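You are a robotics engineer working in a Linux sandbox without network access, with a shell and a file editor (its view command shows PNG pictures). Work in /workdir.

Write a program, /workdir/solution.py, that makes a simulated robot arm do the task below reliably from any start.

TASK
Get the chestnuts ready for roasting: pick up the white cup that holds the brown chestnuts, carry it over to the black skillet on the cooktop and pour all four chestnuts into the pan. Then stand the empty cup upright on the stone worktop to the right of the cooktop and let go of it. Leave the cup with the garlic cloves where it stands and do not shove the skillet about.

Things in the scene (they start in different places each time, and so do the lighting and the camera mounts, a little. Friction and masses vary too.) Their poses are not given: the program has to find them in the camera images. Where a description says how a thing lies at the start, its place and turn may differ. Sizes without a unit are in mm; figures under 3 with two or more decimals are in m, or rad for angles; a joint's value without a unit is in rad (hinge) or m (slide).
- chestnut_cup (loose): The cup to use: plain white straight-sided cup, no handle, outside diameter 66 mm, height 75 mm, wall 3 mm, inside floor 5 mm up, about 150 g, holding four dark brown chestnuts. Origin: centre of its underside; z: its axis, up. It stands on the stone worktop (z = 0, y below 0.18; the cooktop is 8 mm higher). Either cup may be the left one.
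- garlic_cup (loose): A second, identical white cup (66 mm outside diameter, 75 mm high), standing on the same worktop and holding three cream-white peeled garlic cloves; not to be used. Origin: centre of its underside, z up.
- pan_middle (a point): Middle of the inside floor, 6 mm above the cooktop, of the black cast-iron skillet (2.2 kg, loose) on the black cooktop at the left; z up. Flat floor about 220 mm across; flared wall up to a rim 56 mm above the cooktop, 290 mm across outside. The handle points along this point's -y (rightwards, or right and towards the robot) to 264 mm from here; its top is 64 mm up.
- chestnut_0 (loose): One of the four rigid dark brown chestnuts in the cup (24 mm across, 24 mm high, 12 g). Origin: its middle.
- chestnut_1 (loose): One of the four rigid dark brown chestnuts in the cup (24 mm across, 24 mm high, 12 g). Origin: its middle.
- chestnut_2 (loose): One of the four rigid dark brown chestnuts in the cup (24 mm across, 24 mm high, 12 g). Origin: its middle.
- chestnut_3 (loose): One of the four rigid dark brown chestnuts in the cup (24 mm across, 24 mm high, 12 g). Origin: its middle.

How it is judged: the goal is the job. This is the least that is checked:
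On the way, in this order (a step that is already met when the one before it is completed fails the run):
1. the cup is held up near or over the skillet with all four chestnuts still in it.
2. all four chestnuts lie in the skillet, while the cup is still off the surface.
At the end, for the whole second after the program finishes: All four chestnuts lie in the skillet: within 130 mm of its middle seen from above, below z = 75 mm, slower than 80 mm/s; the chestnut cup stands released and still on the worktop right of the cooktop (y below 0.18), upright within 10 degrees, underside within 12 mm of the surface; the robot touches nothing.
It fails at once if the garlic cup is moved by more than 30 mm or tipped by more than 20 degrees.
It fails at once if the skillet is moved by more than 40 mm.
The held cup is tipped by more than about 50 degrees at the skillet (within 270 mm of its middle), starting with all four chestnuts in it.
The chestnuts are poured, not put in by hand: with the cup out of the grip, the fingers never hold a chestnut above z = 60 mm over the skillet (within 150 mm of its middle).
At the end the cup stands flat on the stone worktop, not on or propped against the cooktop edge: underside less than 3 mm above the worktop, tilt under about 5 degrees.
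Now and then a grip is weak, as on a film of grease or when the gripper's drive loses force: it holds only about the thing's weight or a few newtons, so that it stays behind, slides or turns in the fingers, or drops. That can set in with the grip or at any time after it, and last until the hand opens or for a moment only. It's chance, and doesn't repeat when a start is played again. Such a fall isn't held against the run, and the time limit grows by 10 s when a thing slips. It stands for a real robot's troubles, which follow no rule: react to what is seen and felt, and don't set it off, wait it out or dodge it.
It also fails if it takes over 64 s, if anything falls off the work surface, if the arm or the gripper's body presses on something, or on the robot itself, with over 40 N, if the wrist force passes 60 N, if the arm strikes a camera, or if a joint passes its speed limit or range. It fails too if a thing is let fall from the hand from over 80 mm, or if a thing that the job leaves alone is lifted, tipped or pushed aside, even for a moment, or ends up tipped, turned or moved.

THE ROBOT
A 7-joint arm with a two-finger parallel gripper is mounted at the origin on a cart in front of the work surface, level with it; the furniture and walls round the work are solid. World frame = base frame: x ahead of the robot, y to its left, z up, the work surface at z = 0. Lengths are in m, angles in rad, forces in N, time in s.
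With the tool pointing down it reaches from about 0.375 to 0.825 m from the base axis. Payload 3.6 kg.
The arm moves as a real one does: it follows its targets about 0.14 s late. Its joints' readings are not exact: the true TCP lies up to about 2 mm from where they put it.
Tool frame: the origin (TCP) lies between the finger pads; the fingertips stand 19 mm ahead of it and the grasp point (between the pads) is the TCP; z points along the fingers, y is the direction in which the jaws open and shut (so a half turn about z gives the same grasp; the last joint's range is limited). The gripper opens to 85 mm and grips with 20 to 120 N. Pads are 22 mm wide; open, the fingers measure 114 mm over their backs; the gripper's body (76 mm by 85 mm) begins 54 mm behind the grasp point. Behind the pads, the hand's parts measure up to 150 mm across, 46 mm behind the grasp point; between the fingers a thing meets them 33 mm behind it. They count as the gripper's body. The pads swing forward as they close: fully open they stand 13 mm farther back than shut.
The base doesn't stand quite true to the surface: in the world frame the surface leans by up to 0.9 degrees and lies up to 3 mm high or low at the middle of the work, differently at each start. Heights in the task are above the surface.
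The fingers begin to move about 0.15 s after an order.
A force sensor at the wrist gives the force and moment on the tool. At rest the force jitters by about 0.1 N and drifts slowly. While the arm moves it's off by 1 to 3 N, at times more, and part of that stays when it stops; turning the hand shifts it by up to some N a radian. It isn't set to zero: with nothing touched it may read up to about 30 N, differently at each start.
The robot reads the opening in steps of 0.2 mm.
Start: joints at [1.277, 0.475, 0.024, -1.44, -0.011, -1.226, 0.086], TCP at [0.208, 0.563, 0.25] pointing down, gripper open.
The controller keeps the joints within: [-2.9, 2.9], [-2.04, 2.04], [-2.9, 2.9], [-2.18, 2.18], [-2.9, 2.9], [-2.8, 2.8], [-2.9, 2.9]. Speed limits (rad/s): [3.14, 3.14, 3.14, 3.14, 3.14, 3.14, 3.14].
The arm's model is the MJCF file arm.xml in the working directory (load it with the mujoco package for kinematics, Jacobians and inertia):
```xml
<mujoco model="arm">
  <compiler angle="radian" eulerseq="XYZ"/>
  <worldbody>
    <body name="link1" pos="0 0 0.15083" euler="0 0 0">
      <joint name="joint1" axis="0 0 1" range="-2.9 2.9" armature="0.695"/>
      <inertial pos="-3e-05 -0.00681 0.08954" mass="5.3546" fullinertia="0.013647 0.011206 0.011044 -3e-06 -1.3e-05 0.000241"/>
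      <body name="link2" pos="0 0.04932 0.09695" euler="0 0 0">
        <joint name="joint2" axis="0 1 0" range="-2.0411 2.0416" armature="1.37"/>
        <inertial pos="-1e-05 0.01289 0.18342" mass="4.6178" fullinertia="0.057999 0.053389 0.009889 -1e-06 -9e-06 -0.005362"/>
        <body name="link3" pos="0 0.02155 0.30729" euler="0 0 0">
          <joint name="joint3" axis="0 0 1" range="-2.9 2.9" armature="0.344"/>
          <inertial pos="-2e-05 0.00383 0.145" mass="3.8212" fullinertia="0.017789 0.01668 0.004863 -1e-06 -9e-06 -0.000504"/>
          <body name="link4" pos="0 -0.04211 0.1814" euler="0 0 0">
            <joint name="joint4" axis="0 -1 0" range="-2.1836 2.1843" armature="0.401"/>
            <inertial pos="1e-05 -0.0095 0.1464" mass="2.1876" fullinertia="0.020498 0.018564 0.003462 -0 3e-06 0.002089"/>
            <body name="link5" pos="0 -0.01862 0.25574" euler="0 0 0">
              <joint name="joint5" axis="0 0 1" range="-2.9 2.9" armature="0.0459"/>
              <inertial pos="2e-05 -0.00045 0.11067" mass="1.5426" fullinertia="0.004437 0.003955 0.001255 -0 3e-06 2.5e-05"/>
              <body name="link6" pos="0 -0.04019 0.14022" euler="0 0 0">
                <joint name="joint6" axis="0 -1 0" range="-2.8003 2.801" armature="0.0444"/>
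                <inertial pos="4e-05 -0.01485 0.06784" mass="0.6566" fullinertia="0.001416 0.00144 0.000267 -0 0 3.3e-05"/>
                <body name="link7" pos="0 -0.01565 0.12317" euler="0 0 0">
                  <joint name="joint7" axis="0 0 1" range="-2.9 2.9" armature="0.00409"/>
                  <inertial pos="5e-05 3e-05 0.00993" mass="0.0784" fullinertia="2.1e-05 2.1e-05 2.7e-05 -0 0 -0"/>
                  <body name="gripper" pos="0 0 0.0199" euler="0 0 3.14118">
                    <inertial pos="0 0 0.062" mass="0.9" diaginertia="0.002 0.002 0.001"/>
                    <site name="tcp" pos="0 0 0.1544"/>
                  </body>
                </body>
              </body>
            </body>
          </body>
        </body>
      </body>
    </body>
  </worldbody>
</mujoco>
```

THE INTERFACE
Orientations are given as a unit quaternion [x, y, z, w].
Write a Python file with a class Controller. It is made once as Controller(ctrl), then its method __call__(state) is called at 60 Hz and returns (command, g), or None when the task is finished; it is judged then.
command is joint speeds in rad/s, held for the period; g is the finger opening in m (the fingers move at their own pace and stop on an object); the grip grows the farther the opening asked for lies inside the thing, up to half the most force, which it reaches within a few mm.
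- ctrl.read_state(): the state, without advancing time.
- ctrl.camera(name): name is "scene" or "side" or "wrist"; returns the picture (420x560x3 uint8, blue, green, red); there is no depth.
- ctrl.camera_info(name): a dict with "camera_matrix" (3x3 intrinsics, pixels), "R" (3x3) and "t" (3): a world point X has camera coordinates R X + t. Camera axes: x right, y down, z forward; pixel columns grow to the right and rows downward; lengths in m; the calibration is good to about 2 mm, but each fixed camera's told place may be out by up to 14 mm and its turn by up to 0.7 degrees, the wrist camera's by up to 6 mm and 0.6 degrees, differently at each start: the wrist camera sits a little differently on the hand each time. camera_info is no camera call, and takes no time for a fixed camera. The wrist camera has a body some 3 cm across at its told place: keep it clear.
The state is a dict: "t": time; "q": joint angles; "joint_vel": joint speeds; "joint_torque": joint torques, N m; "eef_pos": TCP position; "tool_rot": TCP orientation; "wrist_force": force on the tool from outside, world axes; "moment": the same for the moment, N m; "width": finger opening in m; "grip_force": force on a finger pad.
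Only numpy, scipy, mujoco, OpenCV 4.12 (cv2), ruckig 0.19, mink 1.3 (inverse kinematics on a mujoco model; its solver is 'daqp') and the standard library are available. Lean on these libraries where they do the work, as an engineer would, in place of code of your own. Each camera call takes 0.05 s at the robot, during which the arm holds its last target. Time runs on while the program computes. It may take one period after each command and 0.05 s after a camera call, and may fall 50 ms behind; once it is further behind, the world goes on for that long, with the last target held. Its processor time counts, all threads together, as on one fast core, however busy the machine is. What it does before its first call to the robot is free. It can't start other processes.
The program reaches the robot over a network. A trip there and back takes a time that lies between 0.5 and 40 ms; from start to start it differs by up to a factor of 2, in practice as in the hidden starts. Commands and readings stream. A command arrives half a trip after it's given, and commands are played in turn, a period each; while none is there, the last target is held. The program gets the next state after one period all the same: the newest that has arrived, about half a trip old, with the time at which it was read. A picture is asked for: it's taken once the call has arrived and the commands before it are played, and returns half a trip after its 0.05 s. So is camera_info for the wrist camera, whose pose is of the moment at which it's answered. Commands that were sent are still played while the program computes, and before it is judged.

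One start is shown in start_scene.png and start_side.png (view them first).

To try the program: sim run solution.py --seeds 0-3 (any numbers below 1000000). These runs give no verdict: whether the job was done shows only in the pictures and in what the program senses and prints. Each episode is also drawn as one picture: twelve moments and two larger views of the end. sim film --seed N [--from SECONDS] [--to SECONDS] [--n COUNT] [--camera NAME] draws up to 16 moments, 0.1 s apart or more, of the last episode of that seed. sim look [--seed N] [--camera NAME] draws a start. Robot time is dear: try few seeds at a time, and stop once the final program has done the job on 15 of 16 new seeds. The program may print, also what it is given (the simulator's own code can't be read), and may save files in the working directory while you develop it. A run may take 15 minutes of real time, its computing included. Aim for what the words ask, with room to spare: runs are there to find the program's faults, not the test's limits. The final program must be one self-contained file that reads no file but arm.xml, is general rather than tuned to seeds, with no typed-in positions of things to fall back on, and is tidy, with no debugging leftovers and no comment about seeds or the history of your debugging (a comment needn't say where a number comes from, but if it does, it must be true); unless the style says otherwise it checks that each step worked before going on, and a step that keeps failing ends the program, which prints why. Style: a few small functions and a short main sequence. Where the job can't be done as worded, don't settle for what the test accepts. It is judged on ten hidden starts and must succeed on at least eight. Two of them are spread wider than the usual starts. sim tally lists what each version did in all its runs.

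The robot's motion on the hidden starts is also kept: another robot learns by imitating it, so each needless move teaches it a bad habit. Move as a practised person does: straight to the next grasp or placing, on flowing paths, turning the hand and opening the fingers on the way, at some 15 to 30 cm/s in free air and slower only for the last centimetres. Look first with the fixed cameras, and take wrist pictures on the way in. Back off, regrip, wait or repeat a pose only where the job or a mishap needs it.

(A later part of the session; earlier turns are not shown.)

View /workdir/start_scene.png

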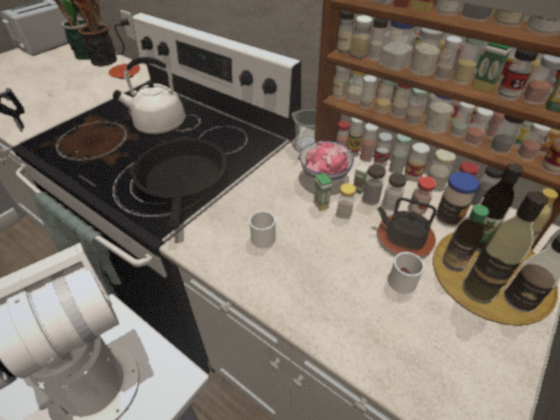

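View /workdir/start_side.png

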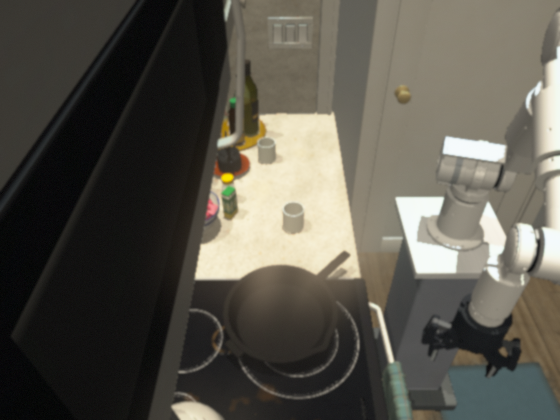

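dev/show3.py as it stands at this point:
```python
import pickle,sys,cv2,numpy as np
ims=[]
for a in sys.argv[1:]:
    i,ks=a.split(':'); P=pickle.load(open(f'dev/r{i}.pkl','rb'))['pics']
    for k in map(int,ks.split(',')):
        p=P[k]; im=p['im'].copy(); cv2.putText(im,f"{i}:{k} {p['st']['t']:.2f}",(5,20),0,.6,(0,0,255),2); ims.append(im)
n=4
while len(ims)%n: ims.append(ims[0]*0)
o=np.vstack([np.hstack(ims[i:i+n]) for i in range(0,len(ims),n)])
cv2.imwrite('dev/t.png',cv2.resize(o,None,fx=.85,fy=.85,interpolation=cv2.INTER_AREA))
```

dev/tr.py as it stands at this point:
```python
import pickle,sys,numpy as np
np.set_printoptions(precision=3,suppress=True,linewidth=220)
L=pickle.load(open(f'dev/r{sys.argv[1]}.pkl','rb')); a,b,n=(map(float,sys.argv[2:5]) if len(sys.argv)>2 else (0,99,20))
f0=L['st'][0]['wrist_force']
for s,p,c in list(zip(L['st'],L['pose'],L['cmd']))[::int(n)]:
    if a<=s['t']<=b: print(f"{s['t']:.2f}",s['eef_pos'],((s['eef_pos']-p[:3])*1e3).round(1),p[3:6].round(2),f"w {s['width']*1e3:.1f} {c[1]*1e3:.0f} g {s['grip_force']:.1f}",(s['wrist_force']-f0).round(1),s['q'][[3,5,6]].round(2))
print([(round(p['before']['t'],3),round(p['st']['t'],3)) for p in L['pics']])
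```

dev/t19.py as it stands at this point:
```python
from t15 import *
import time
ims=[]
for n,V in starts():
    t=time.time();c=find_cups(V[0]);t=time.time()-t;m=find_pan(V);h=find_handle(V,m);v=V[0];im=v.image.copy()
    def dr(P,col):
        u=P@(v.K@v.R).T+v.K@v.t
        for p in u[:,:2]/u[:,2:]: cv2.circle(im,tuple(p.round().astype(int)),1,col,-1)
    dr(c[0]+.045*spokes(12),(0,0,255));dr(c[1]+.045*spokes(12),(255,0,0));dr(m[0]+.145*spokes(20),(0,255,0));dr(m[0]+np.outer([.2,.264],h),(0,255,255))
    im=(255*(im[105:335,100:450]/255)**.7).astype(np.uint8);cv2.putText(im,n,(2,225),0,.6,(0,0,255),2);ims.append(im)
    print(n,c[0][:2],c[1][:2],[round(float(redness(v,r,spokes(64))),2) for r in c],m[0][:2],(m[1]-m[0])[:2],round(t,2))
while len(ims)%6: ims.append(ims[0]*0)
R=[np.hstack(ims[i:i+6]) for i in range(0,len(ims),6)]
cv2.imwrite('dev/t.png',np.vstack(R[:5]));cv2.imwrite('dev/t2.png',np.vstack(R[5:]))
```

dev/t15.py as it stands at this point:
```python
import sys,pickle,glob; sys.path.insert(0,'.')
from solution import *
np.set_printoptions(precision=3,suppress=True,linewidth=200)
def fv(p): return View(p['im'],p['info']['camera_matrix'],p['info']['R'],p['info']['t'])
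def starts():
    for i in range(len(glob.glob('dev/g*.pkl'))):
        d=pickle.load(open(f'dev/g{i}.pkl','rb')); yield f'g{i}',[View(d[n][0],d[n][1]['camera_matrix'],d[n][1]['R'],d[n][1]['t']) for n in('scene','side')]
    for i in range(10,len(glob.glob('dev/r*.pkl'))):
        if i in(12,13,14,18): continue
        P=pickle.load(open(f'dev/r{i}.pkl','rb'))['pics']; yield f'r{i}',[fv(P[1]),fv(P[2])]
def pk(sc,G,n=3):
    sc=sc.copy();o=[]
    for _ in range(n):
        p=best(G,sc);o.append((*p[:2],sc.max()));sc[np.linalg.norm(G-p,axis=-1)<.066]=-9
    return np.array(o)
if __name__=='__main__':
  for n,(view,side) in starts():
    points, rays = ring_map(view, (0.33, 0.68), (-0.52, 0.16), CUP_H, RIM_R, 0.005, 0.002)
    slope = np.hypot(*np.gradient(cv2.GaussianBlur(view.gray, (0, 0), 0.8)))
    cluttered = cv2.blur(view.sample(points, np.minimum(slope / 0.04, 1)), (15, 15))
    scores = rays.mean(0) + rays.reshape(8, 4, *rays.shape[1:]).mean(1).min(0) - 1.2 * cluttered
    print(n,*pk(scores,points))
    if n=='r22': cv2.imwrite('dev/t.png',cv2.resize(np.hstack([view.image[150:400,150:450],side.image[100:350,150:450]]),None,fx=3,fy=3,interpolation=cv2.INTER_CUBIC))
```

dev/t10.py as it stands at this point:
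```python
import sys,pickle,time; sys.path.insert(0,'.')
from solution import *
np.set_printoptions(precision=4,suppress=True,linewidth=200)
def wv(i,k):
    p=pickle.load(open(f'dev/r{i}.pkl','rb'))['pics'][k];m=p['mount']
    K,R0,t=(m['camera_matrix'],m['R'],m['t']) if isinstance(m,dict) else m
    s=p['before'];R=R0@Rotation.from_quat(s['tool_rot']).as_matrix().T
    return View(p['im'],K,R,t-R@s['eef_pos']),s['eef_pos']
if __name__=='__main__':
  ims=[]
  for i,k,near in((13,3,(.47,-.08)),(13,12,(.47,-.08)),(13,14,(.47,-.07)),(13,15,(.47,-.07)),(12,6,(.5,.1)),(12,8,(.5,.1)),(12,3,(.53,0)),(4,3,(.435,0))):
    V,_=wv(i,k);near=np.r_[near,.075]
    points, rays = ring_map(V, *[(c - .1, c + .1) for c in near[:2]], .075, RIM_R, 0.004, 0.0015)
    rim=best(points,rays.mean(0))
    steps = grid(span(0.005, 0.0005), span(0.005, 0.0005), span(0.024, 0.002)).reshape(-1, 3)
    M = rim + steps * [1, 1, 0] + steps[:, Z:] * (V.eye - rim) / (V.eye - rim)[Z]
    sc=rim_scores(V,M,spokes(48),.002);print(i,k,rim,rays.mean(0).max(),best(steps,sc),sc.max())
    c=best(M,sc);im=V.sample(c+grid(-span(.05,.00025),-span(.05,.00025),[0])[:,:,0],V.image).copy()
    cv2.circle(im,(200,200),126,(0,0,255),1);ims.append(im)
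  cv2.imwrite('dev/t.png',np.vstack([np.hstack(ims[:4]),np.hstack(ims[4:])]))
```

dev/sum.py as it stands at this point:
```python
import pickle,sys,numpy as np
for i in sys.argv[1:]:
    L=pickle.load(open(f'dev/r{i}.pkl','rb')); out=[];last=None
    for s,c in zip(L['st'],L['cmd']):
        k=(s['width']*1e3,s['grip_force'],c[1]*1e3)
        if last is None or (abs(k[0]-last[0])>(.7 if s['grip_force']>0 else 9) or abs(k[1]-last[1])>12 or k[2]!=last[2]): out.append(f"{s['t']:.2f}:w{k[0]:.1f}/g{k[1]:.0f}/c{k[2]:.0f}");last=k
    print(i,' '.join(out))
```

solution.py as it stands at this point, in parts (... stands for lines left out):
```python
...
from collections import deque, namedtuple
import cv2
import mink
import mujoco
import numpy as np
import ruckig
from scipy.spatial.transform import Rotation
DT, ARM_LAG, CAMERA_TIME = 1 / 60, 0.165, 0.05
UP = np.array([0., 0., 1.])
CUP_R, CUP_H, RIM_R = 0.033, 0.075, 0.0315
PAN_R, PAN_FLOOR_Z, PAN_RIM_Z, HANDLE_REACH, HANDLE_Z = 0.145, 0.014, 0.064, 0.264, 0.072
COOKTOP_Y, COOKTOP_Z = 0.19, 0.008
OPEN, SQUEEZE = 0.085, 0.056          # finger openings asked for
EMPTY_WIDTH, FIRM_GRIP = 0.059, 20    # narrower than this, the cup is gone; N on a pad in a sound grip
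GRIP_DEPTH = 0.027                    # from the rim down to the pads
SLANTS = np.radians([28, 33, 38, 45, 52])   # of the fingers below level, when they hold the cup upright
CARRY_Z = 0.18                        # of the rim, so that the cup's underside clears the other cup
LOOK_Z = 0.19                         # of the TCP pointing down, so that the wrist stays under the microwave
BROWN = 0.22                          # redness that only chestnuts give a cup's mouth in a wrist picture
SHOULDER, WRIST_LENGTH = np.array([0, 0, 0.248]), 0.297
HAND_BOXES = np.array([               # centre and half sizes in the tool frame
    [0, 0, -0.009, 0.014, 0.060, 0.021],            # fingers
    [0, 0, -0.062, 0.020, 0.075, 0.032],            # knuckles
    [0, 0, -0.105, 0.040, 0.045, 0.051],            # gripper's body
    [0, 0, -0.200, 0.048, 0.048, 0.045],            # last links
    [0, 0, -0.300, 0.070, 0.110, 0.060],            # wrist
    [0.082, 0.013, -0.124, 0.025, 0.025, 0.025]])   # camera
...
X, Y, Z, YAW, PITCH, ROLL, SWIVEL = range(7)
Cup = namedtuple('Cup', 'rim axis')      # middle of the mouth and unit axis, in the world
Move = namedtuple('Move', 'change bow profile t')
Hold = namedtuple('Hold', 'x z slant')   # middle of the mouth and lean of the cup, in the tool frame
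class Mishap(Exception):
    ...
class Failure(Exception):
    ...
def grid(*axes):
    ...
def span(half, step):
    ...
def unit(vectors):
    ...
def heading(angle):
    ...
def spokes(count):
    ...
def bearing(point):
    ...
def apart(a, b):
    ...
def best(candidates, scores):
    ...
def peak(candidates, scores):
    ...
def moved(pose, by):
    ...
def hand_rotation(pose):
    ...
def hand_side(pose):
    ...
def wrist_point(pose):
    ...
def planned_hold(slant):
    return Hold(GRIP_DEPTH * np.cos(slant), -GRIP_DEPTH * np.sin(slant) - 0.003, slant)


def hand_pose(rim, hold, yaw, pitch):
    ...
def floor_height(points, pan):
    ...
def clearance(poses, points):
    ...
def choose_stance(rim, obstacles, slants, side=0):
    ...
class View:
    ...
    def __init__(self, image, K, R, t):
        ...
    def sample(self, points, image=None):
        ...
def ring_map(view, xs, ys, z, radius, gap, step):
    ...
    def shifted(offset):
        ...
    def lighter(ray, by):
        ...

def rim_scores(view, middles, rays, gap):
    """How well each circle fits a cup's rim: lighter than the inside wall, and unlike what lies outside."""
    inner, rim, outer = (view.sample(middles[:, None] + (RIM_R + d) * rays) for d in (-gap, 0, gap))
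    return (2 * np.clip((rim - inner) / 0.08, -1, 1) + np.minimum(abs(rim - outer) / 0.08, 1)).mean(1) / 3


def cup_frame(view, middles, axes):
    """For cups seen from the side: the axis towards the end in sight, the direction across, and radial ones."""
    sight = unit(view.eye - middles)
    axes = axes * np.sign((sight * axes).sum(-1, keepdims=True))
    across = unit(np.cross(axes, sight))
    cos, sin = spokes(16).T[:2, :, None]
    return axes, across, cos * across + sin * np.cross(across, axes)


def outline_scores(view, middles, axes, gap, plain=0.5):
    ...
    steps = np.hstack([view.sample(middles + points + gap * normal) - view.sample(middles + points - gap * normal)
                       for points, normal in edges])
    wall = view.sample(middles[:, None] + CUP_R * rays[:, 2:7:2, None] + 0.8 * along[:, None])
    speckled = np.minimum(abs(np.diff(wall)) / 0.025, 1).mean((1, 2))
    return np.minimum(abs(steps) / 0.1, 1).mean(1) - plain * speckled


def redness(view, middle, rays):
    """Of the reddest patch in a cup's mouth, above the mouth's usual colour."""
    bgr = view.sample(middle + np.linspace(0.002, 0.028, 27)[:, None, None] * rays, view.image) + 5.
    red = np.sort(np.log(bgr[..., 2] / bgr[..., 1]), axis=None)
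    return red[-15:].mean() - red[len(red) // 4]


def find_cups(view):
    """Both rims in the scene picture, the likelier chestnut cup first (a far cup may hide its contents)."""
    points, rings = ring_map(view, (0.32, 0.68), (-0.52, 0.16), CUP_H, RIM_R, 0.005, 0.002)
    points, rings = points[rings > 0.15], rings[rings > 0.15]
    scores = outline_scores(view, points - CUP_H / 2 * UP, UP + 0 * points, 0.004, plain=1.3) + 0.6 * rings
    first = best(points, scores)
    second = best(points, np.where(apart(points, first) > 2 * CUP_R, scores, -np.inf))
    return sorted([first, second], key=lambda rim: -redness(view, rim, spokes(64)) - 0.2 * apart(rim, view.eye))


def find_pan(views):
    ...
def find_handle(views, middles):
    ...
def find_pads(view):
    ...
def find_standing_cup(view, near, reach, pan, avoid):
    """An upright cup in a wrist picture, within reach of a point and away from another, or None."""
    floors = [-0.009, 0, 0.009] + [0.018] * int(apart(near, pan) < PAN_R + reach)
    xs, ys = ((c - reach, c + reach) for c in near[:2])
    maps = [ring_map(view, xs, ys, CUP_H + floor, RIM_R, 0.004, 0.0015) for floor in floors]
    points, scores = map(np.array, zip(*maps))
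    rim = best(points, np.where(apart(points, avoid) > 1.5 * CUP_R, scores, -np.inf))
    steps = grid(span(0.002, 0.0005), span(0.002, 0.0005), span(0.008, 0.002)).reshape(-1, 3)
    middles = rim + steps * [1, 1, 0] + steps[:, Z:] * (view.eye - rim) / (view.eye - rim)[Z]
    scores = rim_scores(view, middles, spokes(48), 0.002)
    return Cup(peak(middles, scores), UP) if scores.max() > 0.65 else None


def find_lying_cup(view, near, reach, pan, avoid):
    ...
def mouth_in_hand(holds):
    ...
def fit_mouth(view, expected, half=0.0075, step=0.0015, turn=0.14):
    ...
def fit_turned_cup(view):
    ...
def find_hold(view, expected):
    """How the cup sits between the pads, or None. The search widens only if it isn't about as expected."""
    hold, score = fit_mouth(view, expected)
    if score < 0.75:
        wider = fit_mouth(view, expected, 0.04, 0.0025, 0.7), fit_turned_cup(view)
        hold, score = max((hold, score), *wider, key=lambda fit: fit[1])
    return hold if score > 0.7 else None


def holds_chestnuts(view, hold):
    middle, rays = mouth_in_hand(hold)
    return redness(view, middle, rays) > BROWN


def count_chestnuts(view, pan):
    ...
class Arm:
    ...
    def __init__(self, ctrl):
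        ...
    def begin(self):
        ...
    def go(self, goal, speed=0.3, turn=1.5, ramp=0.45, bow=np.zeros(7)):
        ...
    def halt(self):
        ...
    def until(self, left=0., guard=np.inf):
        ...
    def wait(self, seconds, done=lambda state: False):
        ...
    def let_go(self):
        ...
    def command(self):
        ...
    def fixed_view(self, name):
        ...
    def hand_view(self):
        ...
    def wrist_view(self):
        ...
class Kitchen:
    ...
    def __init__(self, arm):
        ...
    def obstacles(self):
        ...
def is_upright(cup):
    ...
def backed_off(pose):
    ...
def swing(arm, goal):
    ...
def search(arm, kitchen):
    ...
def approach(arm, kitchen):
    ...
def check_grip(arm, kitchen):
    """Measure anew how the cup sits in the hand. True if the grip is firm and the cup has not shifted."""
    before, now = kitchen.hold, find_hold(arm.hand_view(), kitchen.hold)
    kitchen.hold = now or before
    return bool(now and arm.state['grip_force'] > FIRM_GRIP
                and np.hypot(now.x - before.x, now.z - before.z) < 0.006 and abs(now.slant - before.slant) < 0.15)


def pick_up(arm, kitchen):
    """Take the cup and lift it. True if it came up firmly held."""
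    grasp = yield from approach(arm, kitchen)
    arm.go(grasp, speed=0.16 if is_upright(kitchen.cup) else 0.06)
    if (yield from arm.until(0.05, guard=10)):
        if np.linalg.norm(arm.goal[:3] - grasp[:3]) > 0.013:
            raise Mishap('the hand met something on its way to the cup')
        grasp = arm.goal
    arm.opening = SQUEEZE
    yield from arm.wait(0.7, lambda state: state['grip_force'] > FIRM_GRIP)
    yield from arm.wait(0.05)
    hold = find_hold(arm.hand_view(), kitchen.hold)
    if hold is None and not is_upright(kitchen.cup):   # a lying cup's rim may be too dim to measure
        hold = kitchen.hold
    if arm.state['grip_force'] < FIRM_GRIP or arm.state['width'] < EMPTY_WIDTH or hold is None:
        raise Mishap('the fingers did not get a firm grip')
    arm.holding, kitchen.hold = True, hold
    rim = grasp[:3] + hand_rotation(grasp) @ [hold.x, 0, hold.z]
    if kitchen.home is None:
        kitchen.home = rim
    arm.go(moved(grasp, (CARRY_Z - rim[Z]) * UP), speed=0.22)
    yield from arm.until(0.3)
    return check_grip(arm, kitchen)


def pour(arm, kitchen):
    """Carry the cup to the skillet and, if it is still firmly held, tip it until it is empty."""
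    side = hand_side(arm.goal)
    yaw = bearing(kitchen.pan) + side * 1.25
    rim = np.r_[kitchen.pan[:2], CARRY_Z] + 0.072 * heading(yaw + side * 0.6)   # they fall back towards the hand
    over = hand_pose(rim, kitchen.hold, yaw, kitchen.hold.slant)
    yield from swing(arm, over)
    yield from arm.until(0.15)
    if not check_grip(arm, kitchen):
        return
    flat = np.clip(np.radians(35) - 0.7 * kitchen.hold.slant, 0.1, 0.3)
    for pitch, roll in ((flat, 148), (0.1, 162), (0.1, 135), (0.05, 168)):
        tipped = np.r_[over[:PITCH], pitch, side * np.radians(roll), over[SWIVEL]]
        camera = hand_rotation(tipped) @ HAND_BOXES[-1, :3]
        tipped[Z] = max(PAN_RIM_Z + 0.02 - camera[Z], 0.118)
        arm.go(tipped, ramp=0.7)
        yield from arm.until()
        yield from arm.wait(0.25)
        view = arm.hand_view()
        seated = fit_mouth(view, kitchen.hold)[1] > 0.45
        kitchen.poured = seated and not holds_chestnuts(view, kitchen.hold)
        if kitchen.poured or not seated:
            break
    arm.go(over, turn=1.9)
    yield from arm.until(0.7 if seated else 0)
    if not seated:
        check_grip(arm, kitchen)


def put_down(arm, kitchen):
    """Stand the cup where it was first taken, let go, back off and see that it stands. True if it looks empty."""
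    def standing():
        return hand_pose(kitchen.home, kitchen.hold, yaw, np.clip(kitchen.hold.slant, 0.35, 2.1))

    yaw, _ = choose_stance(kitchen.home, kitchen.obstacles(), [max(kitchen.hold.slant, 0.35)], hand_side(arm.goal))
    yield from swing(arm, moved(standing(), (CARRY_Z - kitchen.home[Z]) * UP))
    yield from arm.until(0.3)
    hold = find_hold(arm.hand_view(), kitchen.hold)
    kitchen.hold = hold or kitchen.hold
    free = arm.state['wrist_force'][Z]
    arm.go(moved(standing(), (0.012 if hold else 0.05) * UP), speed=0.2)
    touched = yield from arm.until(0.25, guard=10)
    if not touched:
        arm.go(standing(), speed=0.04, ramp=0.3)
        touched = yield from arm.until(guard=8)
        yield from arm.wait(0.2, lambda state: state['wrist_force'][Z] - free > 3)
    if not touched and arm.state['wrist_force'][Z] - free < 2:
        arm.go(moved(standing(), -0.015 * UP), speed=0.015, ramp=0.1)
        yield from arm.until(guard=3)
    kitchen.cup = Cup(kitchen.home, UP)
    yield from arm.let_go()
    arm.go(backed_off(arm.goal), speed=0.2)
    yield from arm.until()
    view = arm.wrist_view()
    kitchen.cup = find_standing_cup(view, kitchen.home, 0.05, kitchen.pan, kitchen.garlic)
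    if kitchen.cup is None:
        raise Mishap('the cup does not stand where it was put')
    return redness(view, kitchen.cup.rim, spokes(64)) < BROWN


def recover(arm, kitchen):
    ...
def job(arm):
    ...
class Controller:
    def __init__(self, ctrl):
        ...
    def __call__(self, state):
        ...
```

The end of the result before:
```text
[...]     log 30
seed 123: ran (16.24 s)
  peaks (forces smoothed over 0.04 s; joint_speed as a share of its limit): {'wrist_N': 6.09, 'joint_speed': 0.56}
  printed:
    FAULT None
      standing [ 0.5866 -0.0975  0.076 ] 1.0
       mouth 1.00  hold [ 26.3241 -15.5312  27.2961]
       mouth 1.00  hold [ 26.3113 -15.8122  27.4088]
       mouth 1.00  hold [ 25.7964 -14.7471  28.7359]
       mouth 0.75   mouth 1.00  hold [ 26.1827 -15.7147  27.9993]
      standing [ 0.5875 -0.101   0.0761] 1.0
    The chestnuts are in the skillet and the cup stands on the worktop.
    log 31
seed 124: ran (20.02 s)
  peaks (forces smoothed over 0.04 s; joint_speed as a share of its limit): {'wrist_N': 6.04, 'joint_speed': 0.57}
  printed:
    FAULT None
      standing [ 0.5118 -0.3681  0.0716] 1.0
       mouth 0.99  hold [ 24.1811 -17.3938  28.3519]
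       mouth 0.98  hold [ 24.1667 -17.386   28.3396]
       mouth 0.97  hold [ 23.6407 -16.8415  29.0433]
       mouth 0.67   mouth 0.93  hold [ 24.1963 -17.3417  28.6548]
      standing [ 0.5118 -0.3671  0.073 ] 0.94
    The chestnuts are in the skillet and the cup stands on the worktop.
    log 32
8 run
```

```bash
cd /workdir; python dev/show3.py 27:3,4,6,-2 28:4,5,6,7 26:4,6,7,-1 31:3,4,7,-1; python dev/tr.py 28 3.9 5.6 3
```

View /workdir/dev/t.png

```text
3.90 [ 0.437 -0.087  0.047] [-1.2 -1.5  2.3] [-1.86  0.49  0.  ] w 85.0 56 g 0.0 [-0.6  1.4 -0.3] [-1.88 -1.14  2.71]
3.95 [ 0.437 -0.087  0.046] [-1.3 -1.5  1.2] [-1.86  0.49  0.  ] w 85.0 56 g 0.0 [-0.2  1.2 -0.4] [-1.88 -1.13  2.72]
4.00 [ 0.437 -0.087  0.045] [-1.3 -1.4  0.5] [-1.86  0.49  0.  ] w 83.5 56 g 0.0 [-0.5  1.7 -0.5] [-1.88 -1.13  2.72]
4.05 [ 0.437 -0.087  0.045] [-1.3 -1.4  0.1] [-1.86  0.49  0.  ] w 77.3 56 g 0.0 [-0.5  1.3 -0.1] [-1.88 -1.13  2.72]
4.10 [ 0.437 -0.087  0.044] [-1.2 -1.3 -0.2] [-1.86  0.49  0.  ] w 70.5 56 g 0.0 [-0.4  1.4 -0.1] [-1.88 -1.13  2.72]
4.15 [ 0.437 -0.087  0.045] [-0.9 -1.4  0.1] [-1.86  0.49  0.  ] w 65.4 56 g 65.5 [-1.1  0.   4.6] [-1.88 -1.13  2.72]
4.26 [ 0.437 -0.087  0.045] [-0.9 -1.3  0.1] [-1.86  0.49  0.  ] w 65.4 56 g 65.8 [-0.9 -1.1  6.4] [-1.88 -1.13  2.72]
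4.31 [ 0.437 -0.087  0.045] [-0.9 -1.2 -0.3] [-1.86  0.49  0.  ] w 65.4 56 g 65.8 [-1.1 -0.6  6. ] [-1.88 -1.13  2.72]
4.36 [ 0.437 -0.087  0.045] [-0.9 -1.1 -1.6] [-1.86  0.49  0.  ] w 65.4 56 g 65.8 [-1.3 -1.1  5.9] [-1.88 -1.13  2.72]
4.41 [ 0.437 -0.087  0.045] [-0.9 -1.1 -4.4] [-1.86  0.49  0.  ] w 65.4 56 g 65.8 [-1.  -1.1  6. ] [-1.88 -1.13  2.72]
4.46 [ 0.437 -0.087  0.045] [-0.8 -1.  -9.1] [-1.86  0.49  0.  ] w 65.4 56 g 65.8 [-0.6 -0.8  5.1] [-1.88 -1.13  2.72]
4.51 [ 0.437 -0.086  0.045] [ -0.8  -0.6 -15.9] [-1.86  0.49  0.  ] w 65.4 56 g 66.3 [-0.7  1.8 -4. ] [-1.88 -1.13  2.72]
4.56 [ 0.438 -0.086  0.047] [ -0.7  -0.1 -22.3] [-1.86  0.49  0.  ] w 65.2 56 g 65.3 [-0.3  2.4 -3.2] [-1.88 -1.13  2.71]
4.61 [ 0.437 -0.085  0.053] [ -0.8   0.3 -27.1] [-1.86  0.49  0.  ] w 63.5 56 g 51.6 [-1.8  1.4 -4.7] [-1.88 -1.14  2.7 ]
4.66 [ 0.437 -0.085  0.06 ] [ -0.8   0.6 -30.6] [-1.86  0.49  0.  ] w 63.5 56 g 51.7 [ 0.5  1.1 -2.9] [-1.89 -1.15  2.7 ]
4.71 [ 0.438 -0.085  0.069] [ -0.5   0.9 -32.8] [-1.86  0.49  0.  ] w 63.5 56 g 51.6 [ 0.1  0.8 -3.6] [-1.89 -1.16  2.69]
4.76 [ 0.438 -0.085  0.078] [ -0.2   1.1 -34.1] [-1.86  0.49  0.  ] w 63.7 56 g 37.5 [-0.6  1.2 -3.2] [-1.89 -1.18  2.68]
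4.81 [ 0.438 -0.084  0.089] [  0.    1.3 -34.1] [-1.86  0.49  0.  ] w 63.9 56 g 34.9 [-0.9  1.4 -1.7] [-1.89 -1.19  2.67]
4.86 [ 0.438 -0.084  0.099] [  0.2   1.4 -32.9] [-1.86  0.49  0.  ] w 63.9 56 g 34.5 [-0.7  1.6 -0.8] [-1.89 -1.21  2.66]
4.96 [ 0.439 -0.084  0.12 ] [  0.4   1.5 -20.4] [-1.86  0.49  0.  ] w 63.9 56 g 34.4 [0.4 1.3 0.1] [-1.89 -1.24  2.64]
5.01 [ 0.439 -0.084  0.126] [  0.3   1.4 -19.2] [-1.86  0.49  0.  ] w 63.9 56 g 34.4 [-0.3  1.3 -1.5] [-1.89 -1.25  2.64]
5.06 [ 0.438 -0.084  0.133] [ -0.1   0.8 -17. ] [-1.86  0.48  0.  ] w 63.9 56 g 34.4 [-0.6  1.  -2.1] [-1.89 -1.26  2.63]
5.16 [ 0.438 -0.085  0.143] [-1.  -0.8 -8.5] [-1.86  0.47  0.  ] w 63.9 56 g 34.4 [-0.2  1.  -1.5] [-1.89 -1.28  2.62]
5.21 [ 0.437 -0.086  0.146] [-1.6 -2.1 -6. ] [-1.85  0.45  0.  ] w 63.9 56 g 34.4 [-0.7  1.4 -1.6] [-1.89 -1.29  2.62]
5.26 [ 0.437 -0.086  0.149] [-2.1 -3.1 -2.4] [-1.85  0.44  0.  ] w 63.9 56 g 34.4 [-1.   0.7 -1.2] [-1.89 -1.29  2.62]
5.31 [ 0.438 -0.085  0.151] [-1.7 -3.   2.6] [-1.84  0.43  0.  ] w 63.9 56 g 34.4 [-1.1  1.  -2.5] [-1.89 -1.3   2.62]
5.36 [ 0.439 -0.084  0.153] [-0.7 -2.2  9. ] [-1.84  0.43  0.  ] w 63.9 56 g 34.4 [-0.2  1.4 -1.2] [-1.89 -1.31  2.62]
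5.41 [ 0.439 -0.083  0.152] [-0.1 -0.9 14.9] [-1.84  0.43  0.  ] w 63.9 56 g 34.4 [ 0.7  1.7 -1.8] [-1.89 -1.31  2.63]
5.46 [ 0.44  -0.081  0.149] [ 0.3  0.3 20.7] [-1.84  0.43  0.  ] w 63.9 56 g 34.4 [-0.2  1.3 -1.5] [-1.89 -1.31  2.64]
5.51 [ 0.44  -0.08   0.145] [ 0.5  1.7 25.4] [-1.84  0.43  0.  ] w 63.9 56 g 34.4 [-0.4  0.4 -1.1] [-1.89 -1.31  2.64]
5.56 [ 0.441 -0.079  0.138] [ 1.2  3.2 28.4] [-1.84  0.43  0.  ] w 63.9 56 g 34.4 [-1.   2.1 -0.6] [-1.89 -1.3   2.65]
[(0.0, 0.05), (0.05, 0.1), (0.1, 0.15), (2.733, 2.783), (4.183, 4.242), (4.892, 4.942), (5.075, 5.125), (7.658, 7.708), (7.708, 7.758), (8.125, 8.175), (9.608, 9.658), (10.292, 10.342), (11.742, 11.792), (14.475, 14.525), (16.892, 16.95), (19.5, 19.55), (19.55, 19.6), (19.6, 19.65), (19.65, 19.7)]
```

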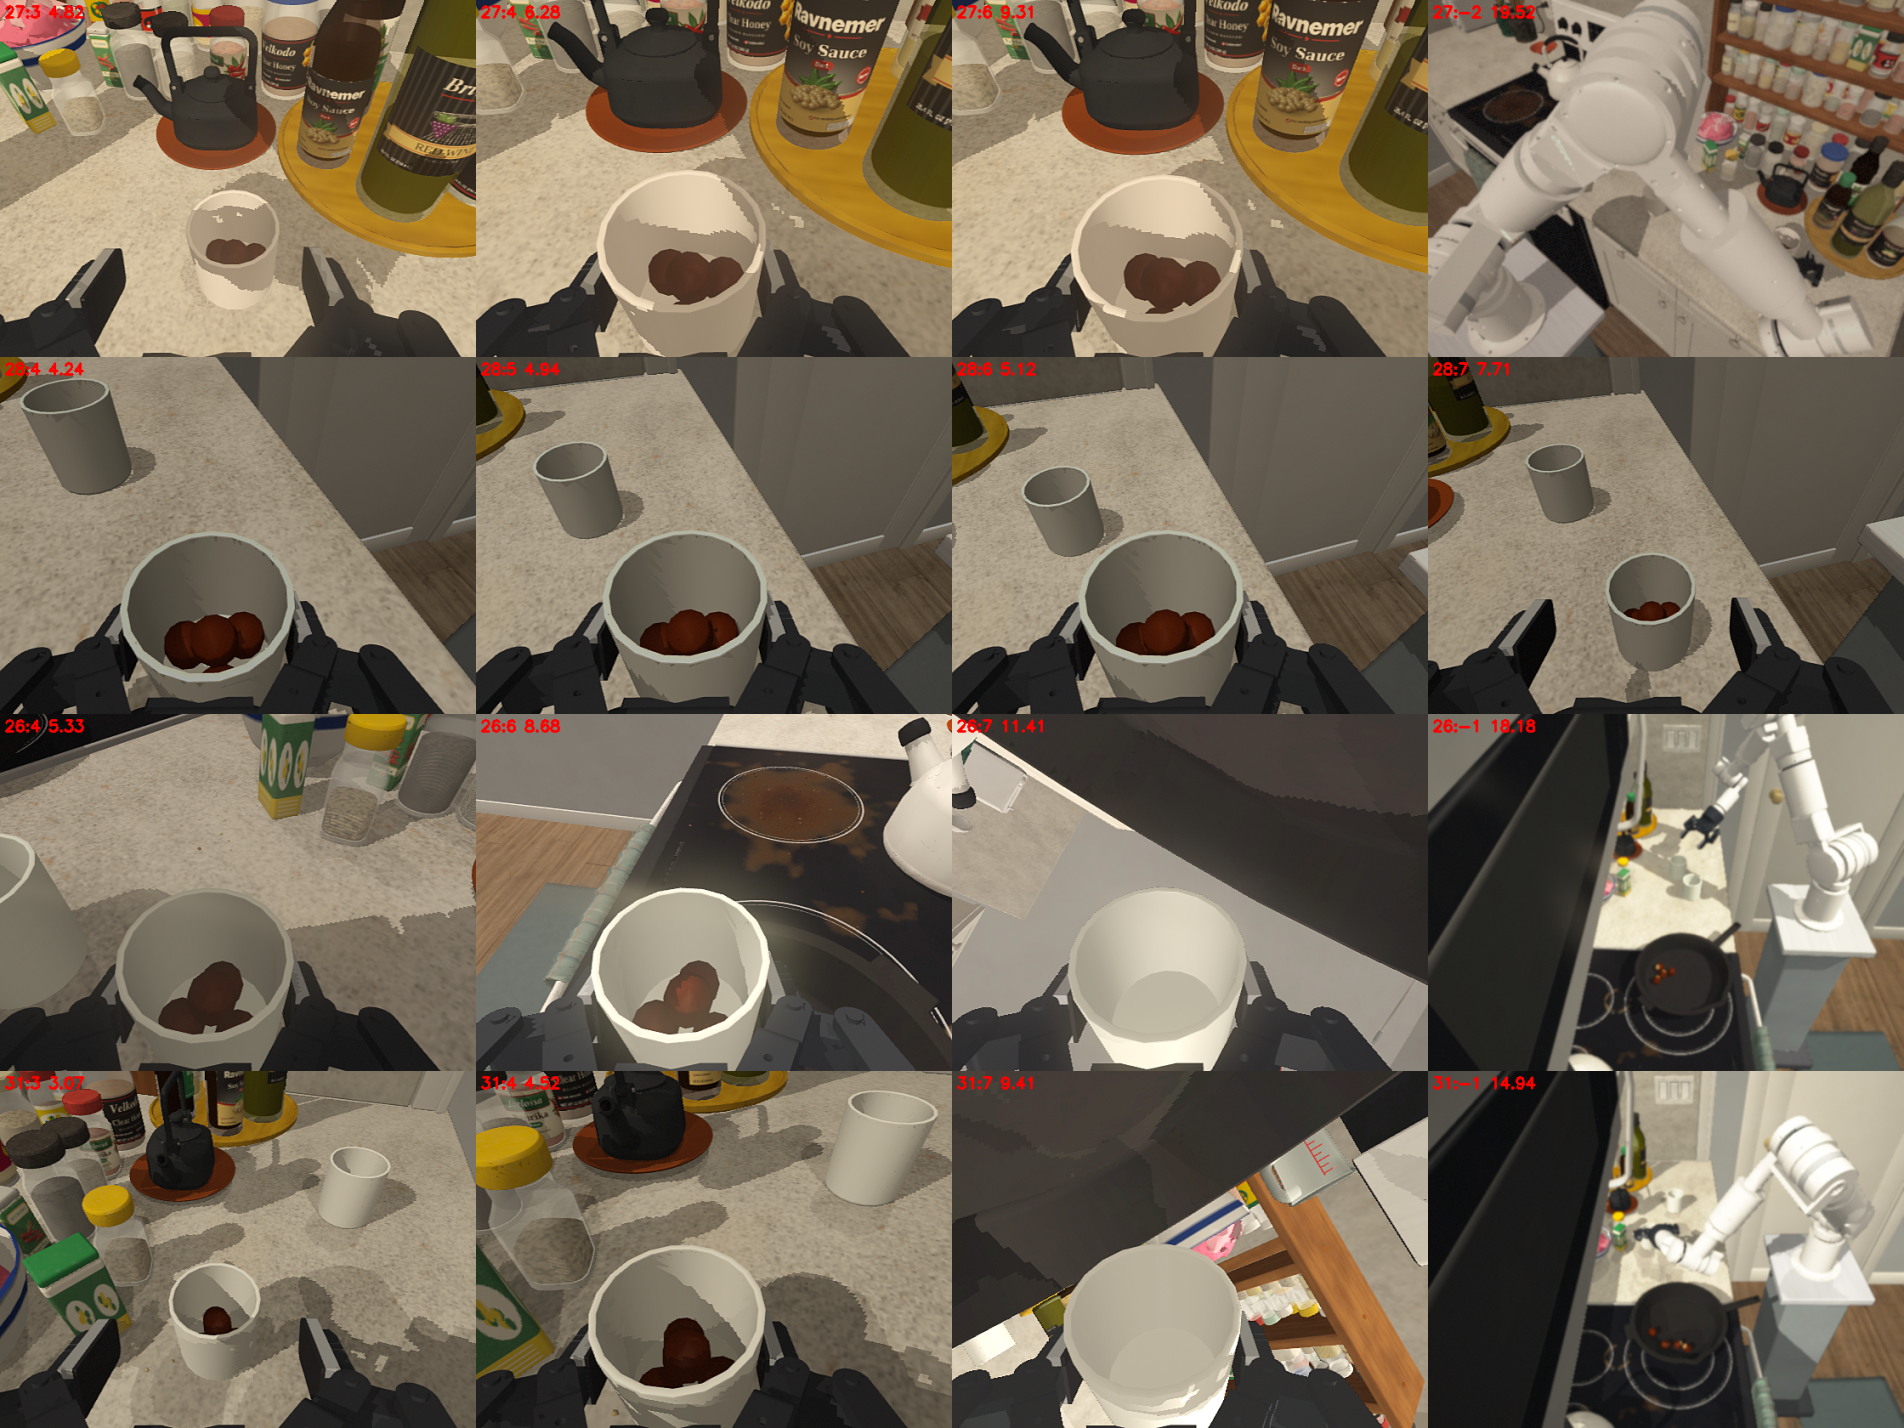

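```bash
cd /workdir; python - <<'E'
exec(open('dev/ed.py').read())
between('''    """How well each circle fits a cup's rim''',"def cup_frame",'''    """How well each circle fits a cup's rim: unlike both its sides, and mostly lighter than the inside wall."""
    inner, rim, outer = (view.sample(middles[:, None] + (RIM_R + d) * rays) for d in (-gap, 0, gap))
    inside = np.clip((rim - inner) / 0.08, -1, 1)
    return (2 * np.maximum(inside, -0.4 * inside) + np.minimum(abs(rim - outer) / 0.08, 1)).mean(1) / 3


''')
between("    hold, score = fit_mouth(view, expected)\n","def holds_chestnuts",'''    hold, score = fit_mouth(view, expected)
    if score < 0.85:
        other, other_score = max(fit_mouth(view, expected, 0.04, 0.0025, 0.7), fit_turned_cup(view), key=lambda fit: fit[1])
        if other_score > max(score + 0.08, 0.78):
            return other
    return hold if score > SEATED else None


''')
rep("[1] > 0.45","[1] > SEATED")
rep("SHOULDER, WRIST","SEATED = 0.6                          # rim score of a cup that sits in the hand as expected, in poor light\nSHOULDER, WRIST")
rep('''    hold = find_hold(arm.hand_view(), kitchen.hold)
    if hold is None and not is_upright(kitchen.cup):   # a lying cup's rim may be too dim to measure
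        hold = kitchen.hold
    if arm.state['grip_force'] < FIRM_GRIP or arm.state['width'] < EMPTY_WIDTH or hold is None:
''','''    hold = find_hold(arm.hand_view(), kitchen.hold) or kitchen.hold
    if arm.state['grip_force'] < FIRM_GRIP or arm.state['width'] < EMPTY_WIDTH:
''')
rep("< 0.006 and abs(now.slant - before.slant) < 0.15","< 0.009 and abs(now.slant - before.slant) < 0.18")
rep("- 0.003, slant)","- 0.0045, slant)")
rep('''    points, scores = map(np.array, zip(*maps))
    rim = best(points, np.where(apart(points, avoid) > 1.5 * CUP_R, scores, -np.inf))
''','''    points, rings = map(np.array, zip(*maps))
    rings[apart(points, avoid) < 1.5 * CUP_R] = -1
    rim = best(*standing_scores(view, points, rings, 0.003, 600))
''')
between("    points, rings = points[rings > 0.15]","    first = best","    points, scores = standing_scores(view, points, rings, 0.004, 8000)\n")
rep("def redness(",'''def standing_scores(view, rims, rings, gap, count):
    """The rims with the best rings, and their scores as upright cups: in some light a ring alone misleads."""
    top = np.argsort(rings, axis=None)[-count:]
    rims, rings = rims.reshape(-1, 3)[top], rings.ravel()[top]
    return rims, outline_scores(view, rims - CUP_H / 2 * UP, UP + 0 * rims, gap, plain=1.3) + 0.6 * rings


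def redness(''')
rep("if scores.max() > 0.65 else None","if scores.max() > 0.7 else None")
save()
E
python dev/t19.py > dev/o2.txt; head -60 dev/o2.txt | cut -c1-60 | paste - - ; cat > dev/t21.py <<'E'
from t15 import *
from t10 import wv
import solution as S,time
def hv(i,k):
    p=pickle.load(open(f'dev/r{i}.pkl','rb'))['pics'][k];m=p['mount']
    return View(p['im'],*((m['camera_matrix'],m['R'],m['t']) if isinstance(m,dict) else m))
E=planned_hold(SLANTS[0]);np.set_printoptions(precision=0)
for tag,L in dict(up=[(2,6),(4,9),(22,8),(27,4),(27,6),(26,4)],slid=[(21,6)],tipped=[(i,8) for i in range(2,10)]+[(i,7) for i in (25,26,29,30,31,32)],lying=[(18,10),(16,10)],turned=[(24,7),(24,8)],empty=[(22,9),(22,13),(20,6),(20,7),(11,7),(13,5)]).items():
  print(tag)
  for i,k in L:
    V=hv(i,k);t=time.time();h=find_hold(V,E);t=time.time()-t;print('  ',i,k,f'{fit_mouth(V,E)[1]:.2f}',h and np.array(h)*[1e3,1e3,57.3],f'{t:.2f}',end=';')
  print()
np.set_printoptions(precision=4)
o=S.rim_scores
def f(*a): r=o(*a);f.s=r.max();return r
S.rim_scores=f;pan=np.array([.52,.3,.064]);far=np.zeros(3)
for i,k,near,r in((13,3,(.47,-.08),.05),(13,12,(.47,-.08),.05),(13,14,(.47,-.07),.05),(12,6,(.5,.15),.16),(12,3,(.53,0),.05),(27,3,(.54,-.39),.05),(27,4,(.54,-.39),.05),(26,3,(.5,-.19),.05),(26,4,(.5,-.19),.05),(17,7,(.5,.3),.16),(22,4,(.49,-.39),.16),(22,3,(.49,-.39),.05),(11,8,(.53,.3),.16),(11,9,(.55,.3),.05),(15,10,(.6,-.15),.12),(24,9,(.59,-.05),.05),(24,10,(.59,-.05),.16),(18,8,(.53,.3),.16)):
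    V,_=wv(i,k);t=time.time();c=find_standing_cup(V,np.r_[near,0],r,pan,far);print(i,k,c and c.rim,round(float(f.s),2),round(time.time()-t,3))
E
OMP_NUM_THREADS=1 python dev/t21.py
```

```text
g0 [ 0.494 -0.076] [ 0.512 -0.24 ] [0.15, 0.03] [0.501 0.309	g1 [ 0.452 -0.194] [ 0.512 -0.012] [0.71, 0.01] [0.543 0.279
g2 [ 0.494 -0.218] [ 0.508 -0.104] [0.53, 0.01] [0.498 0.342	g3 [ 0.554 -0.08 ] [ 0.476 -0.322] [0.1, 0.02] [0.492 0.306]
g4 [ 0.442 -0.102] [ 0.516 -0.218] [0.31, 0.02] [0.501 0.342	g5 [0.436 0.   ] [ 0.542 -0.288] [0.32, 0.03] [0.525 0.294] 
g6 [ 0.554 -0.236] [ 0.48  -0.048] [0.3, 0.02] [0.501 0.333]	g7 [ 0.558 -0.266] [ 0.488 -0.104] [0.28, 0.02] [0.534 0.321
g8 [ 0.552 -0.114] [ 0.486 -0.314] [0.09, 0.02] [0.54 0.3 ] 	g9 [ 0.438 -0.352] [ 0.538 -0.032] [0.76, 0.02] [0.495 0.333
g10 [ 0.484 -0.062] [ 0.514 -0.26 ] [0.15, 0.02] [0.51  0.35	g11 [ 0.506 -0.014] [ 0.476 -0.338] [0.07, 0.03] [0.489 0.28
g12 [ 0.376 -0.38 ] [0.488 0.016] [0.7, 0.02] [0.51  0.339] 	g13 [ 0.398 -0.338] [ 0.504 -0.002] [0.76, 0.02] [0.492 0.31
g14 [ 0.562 -0.194] [0.482 0.008] [0.46, 0.02] [0.522 0.312]	g15 [ 0.386 -0.376] [ 0.454 -0.088] [0.82, 0.02] [0.477 0.28
g16 [ 0.48  -0.002] [ 0.436 -0.24 ] [0.13, 0.02] [0.54  0.29	g17 [ 0.604 -0.052] [ 0.51  -0.314] [0.08, 0.04] [0.519 0.27
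g18 [ 0.498 -0.19 ] [ 0.444 -0.078] [0.62, 0.05] [0.483 0.31	g19 [ 0.444 -0.09 ] [ 0.508 -0.298] [0.51, 0.03] [0.504 0.28
g20 [ 0.448 -0.08 ] [ 0.46  -0.246] [0.45, 0.02] [0.51  0.27	g21 [ 0.568 -0.252] [ 0.492 -0.096] [0.21, 0.02] [0.528 0.33
g22 [ 0.446 -0.156] [ 0.49  -0.312] [0.5, 0.03] [0.513 0.303	g23 [ 0.54  -0.392] [ 0.452 -0.046] [0.5, 0.03] [0.48  0.321
g24 [0.608 0.036] [ 0.538 -0.326] [0.03, 0.02] [0.531 0.294]	g25 [ 0.484 -0.202] [ 0.542 -0.074] [0.63, 0.03] [0.483 0.30
g26 [ 0.486 -0.32 ] [ 0.504 -0.052] [0.68, 0.02] [0.489 0.33	g27 [ 0.518 -0.02 ] [ 0.52  -0.286] [0.08, 0.02] [0.516 0.27
g28 [ 0.478 -0.196] [ 0.478 -0.316] [0.58, 0.02] [0.522 0.33	g29 [ 0.552 -0.178] [ 0.438 -0.064] [0.13, 0.02] [0.477 0.30
g30 [ 0.48  -0.326] [ 0.456 -0.094] [0.68, 0.02] [0.513 0.33	g31 [ 0.432 -0.084] [ 0.484 -0.318] [0.3, 0.03] [0.504 0.282
g32 [ 0.524 -0.26 ] [ 0.528 -0.048] [0.61, 0.03] [0.486 0.28	g33 [ 0.632 -0.002] [ 0.458 -0.284] [0.02, 0.02] [0.501 0.32
g34 [ 0.462 -0.338] [ 0.512 -0.062] [0.75, 0.02] [0.48  0.30	g35 [ 0.588 -0.096] [ 0.492 -0.318] [0.11, 0.05] [0.495 0.29
g36 [ 0.522 -0.348] [ 0.578 -0.038] [0.75, 0.02] [0.591 0.40	g37 [ 0.43  -0.318] [ 0.526 -0.07 ] [0.29, 0.03] [0.504 0.28
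g38 [ 0.462 -0.312] [ 0.472 -0.002] [0.34, 0.02] [0.549 0.29	g39 [0.496 0.01 ] [ 0.394 -0.252] [0.06, 0.02] [0.477 0.279]
g40 [ 0.438 -0.096] [ 0.492 -0.218] [0.37, 0.02] [0.504 0.29	g41 [ 0.53  -0.094] [ 0.5   -0.342] [0.23, 0.03] [0.51  0.44
g42 [ 0.55  -0.066] [ 0.5  -0.24] [0.21, 0.02] [0.519 0.303]	g43 [ 0.382 -0.208] [ 0.458 -0.098] [0.29, 0.02] [0.471 0.31
r10 [ 0.528 -0.138] [ 0.556 -0.28 ] [0.33, 0.02] [0.534 0.31	r11 [ 0.594 -0.232] [ 0.47 -0.03] [0.43, 0.02] [0.531 0.276]
r15 [ 0.574 -0.2  ] [ 0.506 -0.004] [0.17, 0.01] [0.495 0.33	r16 [0.566 0.02 ] [ 0.534 -0.274] [0.02, 0.03] [0.525 0.297]
r17 [ 0.556 -0.268] [ 0.48  -0.026] [0.5, 0.02] [0.507 0.294	r19 [ 0.546 -0.41 ] [ 0.46 -0.07] [0.61, 0.02] [0.501 0.321]
r20 [ 0.528 -0.23 ] [ 0.496 -0.06 ] [0.51, 0.02] [0.516 0.29	r21 [ 0.43  -0.254] [ 0.48 -0.07] [0.33, 0.02] [0.525 0.306]
r22 [ 0.396 -0.292] [ 0.47 -0.14] [0.69, 0.03] [0.513 0.273]	r23 [ 0.526 -0.216] [ 0.532 -0.028] [0.19, 0.02] [0.48  0.27
r24 [ 0.604 -0.038] [ 0.548 -0.326] [0.1, 0.03] [0.528 0.339	r25 [ 0.446 -0.158] [ 0.49  -0.312] [0.5, 0.03] [0.513 0.303
r26 [ 0.494 -0.19 ] [ 0.444 -0.076] [0.63, 0.04] [0.48  0.30	r27 [ 0.54  -0.394] [ 0.452 -0.048] [0.53, 0.03] [0.48  0.32
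r28 [ 0.444 -0.092] [ 0.506 -0.3  ] [0.5, 0.03] [0.501 0.282	r29 [ 0.478 -0.196] [ 0.478 -0.318] [0.55, 0.02] [0.522 0.33
up
   2 6 0.96 [ 23. -14.  27.] 0.01;   4 9 0.91 [ 24. -16.  30.] 0.01;   22 8 0.99 [ 24. -13.  29.] 0.01;   27 4 0.79 [ 28. -17.  24.] 0.16;   27 6 0.79 [ 26. -19.  25.] 0.19;   26 4 0.98 [ 25. -16.  28.] 0.01;
slid
   21 6 0.80 [ 7. -6. 27.] 0.25;
tipped
   2 8 0.70 [ 24. -16.  31.] 0.19;   3 8 0.72 [ 23. -14.  36.] 0.19;   4 8 0.78 [ 24. -18.  31.] 0.16;   5 8 0.91 [ 22. -14.  33.] 0.01;   6 8 0.83 [ 22. -16.  31.] 0.18;   7 8 0.85 [ 24. -12.  30.] 0.01;   8 8 0.85 [ 23. -16.  29.] 0.16;   9 8 0.77 [ 21. -16.  36.] 0.18;   25 7 0.84 [ 25. -18.  29.] 0.21;   26 7 0.71 [ 24. -16.  33.] 0.23;   29 7 0.79 [ 24. -21.  32.] 0.17;   30 7 0.83 [ 25. -16.  30.] 0.18;   31 7 0.76 [ 26. -17.  33.] 0.17;   32 7 0.75 [ 24. -20.  31.] 0.15;
lying
   18 10 0.74 [ 23. -12.  30.] 0.21;   16 10 0.82 [24. -9. 28.] 0.15;
turned
   24 7 0.48 [  2. -25. 123.] 0.15;   24 8 0.52 [  1. -24. 119.] 0.20;
empty
   22 9 0.65 [ 17. -23.  19.] 0.18;   22 13 0.57 None 0.15;   20 6 0.58 None 0.16;   20 7 0.52 None 0.16;   11 7 0.41 None 0.15;   13 5 0.62 [ 16. -18.  31.] 0.23;
13 3 [ 0.4703 -0.0778  0.0624] 1.0 0.032
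13 12 [ 0.4704 -0.0766  0.0638] 0.93 0.03
13 14 [ 0.471  -0.0769  0.0641] 0.95 0.028
12 6 [0.5051 0.0964 0.0702] 1.0 0.092
12 3 [ 0.5306 -0.0041  0.0649] 0.86 0.024
27 3 [ 0.5418 -0.3919  0.0791] 0.99 0.021
27 4 [ 0.5418 -0.3944  0.0791] 0.96 0.024
26 3 [ 0.4951 -0.1906  0.0732] 0.96 0.028
26 4 [ 0.4956 -0.191   0.0737] 0.97 0.031
17 7 [0.4509 0.2993 0.0877] 0.99 0.071
22 4 [ 0.3892 -0.2773  0.0739] 1.0 0.062
22 3 None 0.45 0.026
11 8 None 0.45 0.08
11 9 None 0.49 0.024
15 10 None 0.37 0.036
24 9 None 0.39 0.024
24 10 None 0.34 0.054
18 8 None 0.6 0.069
```

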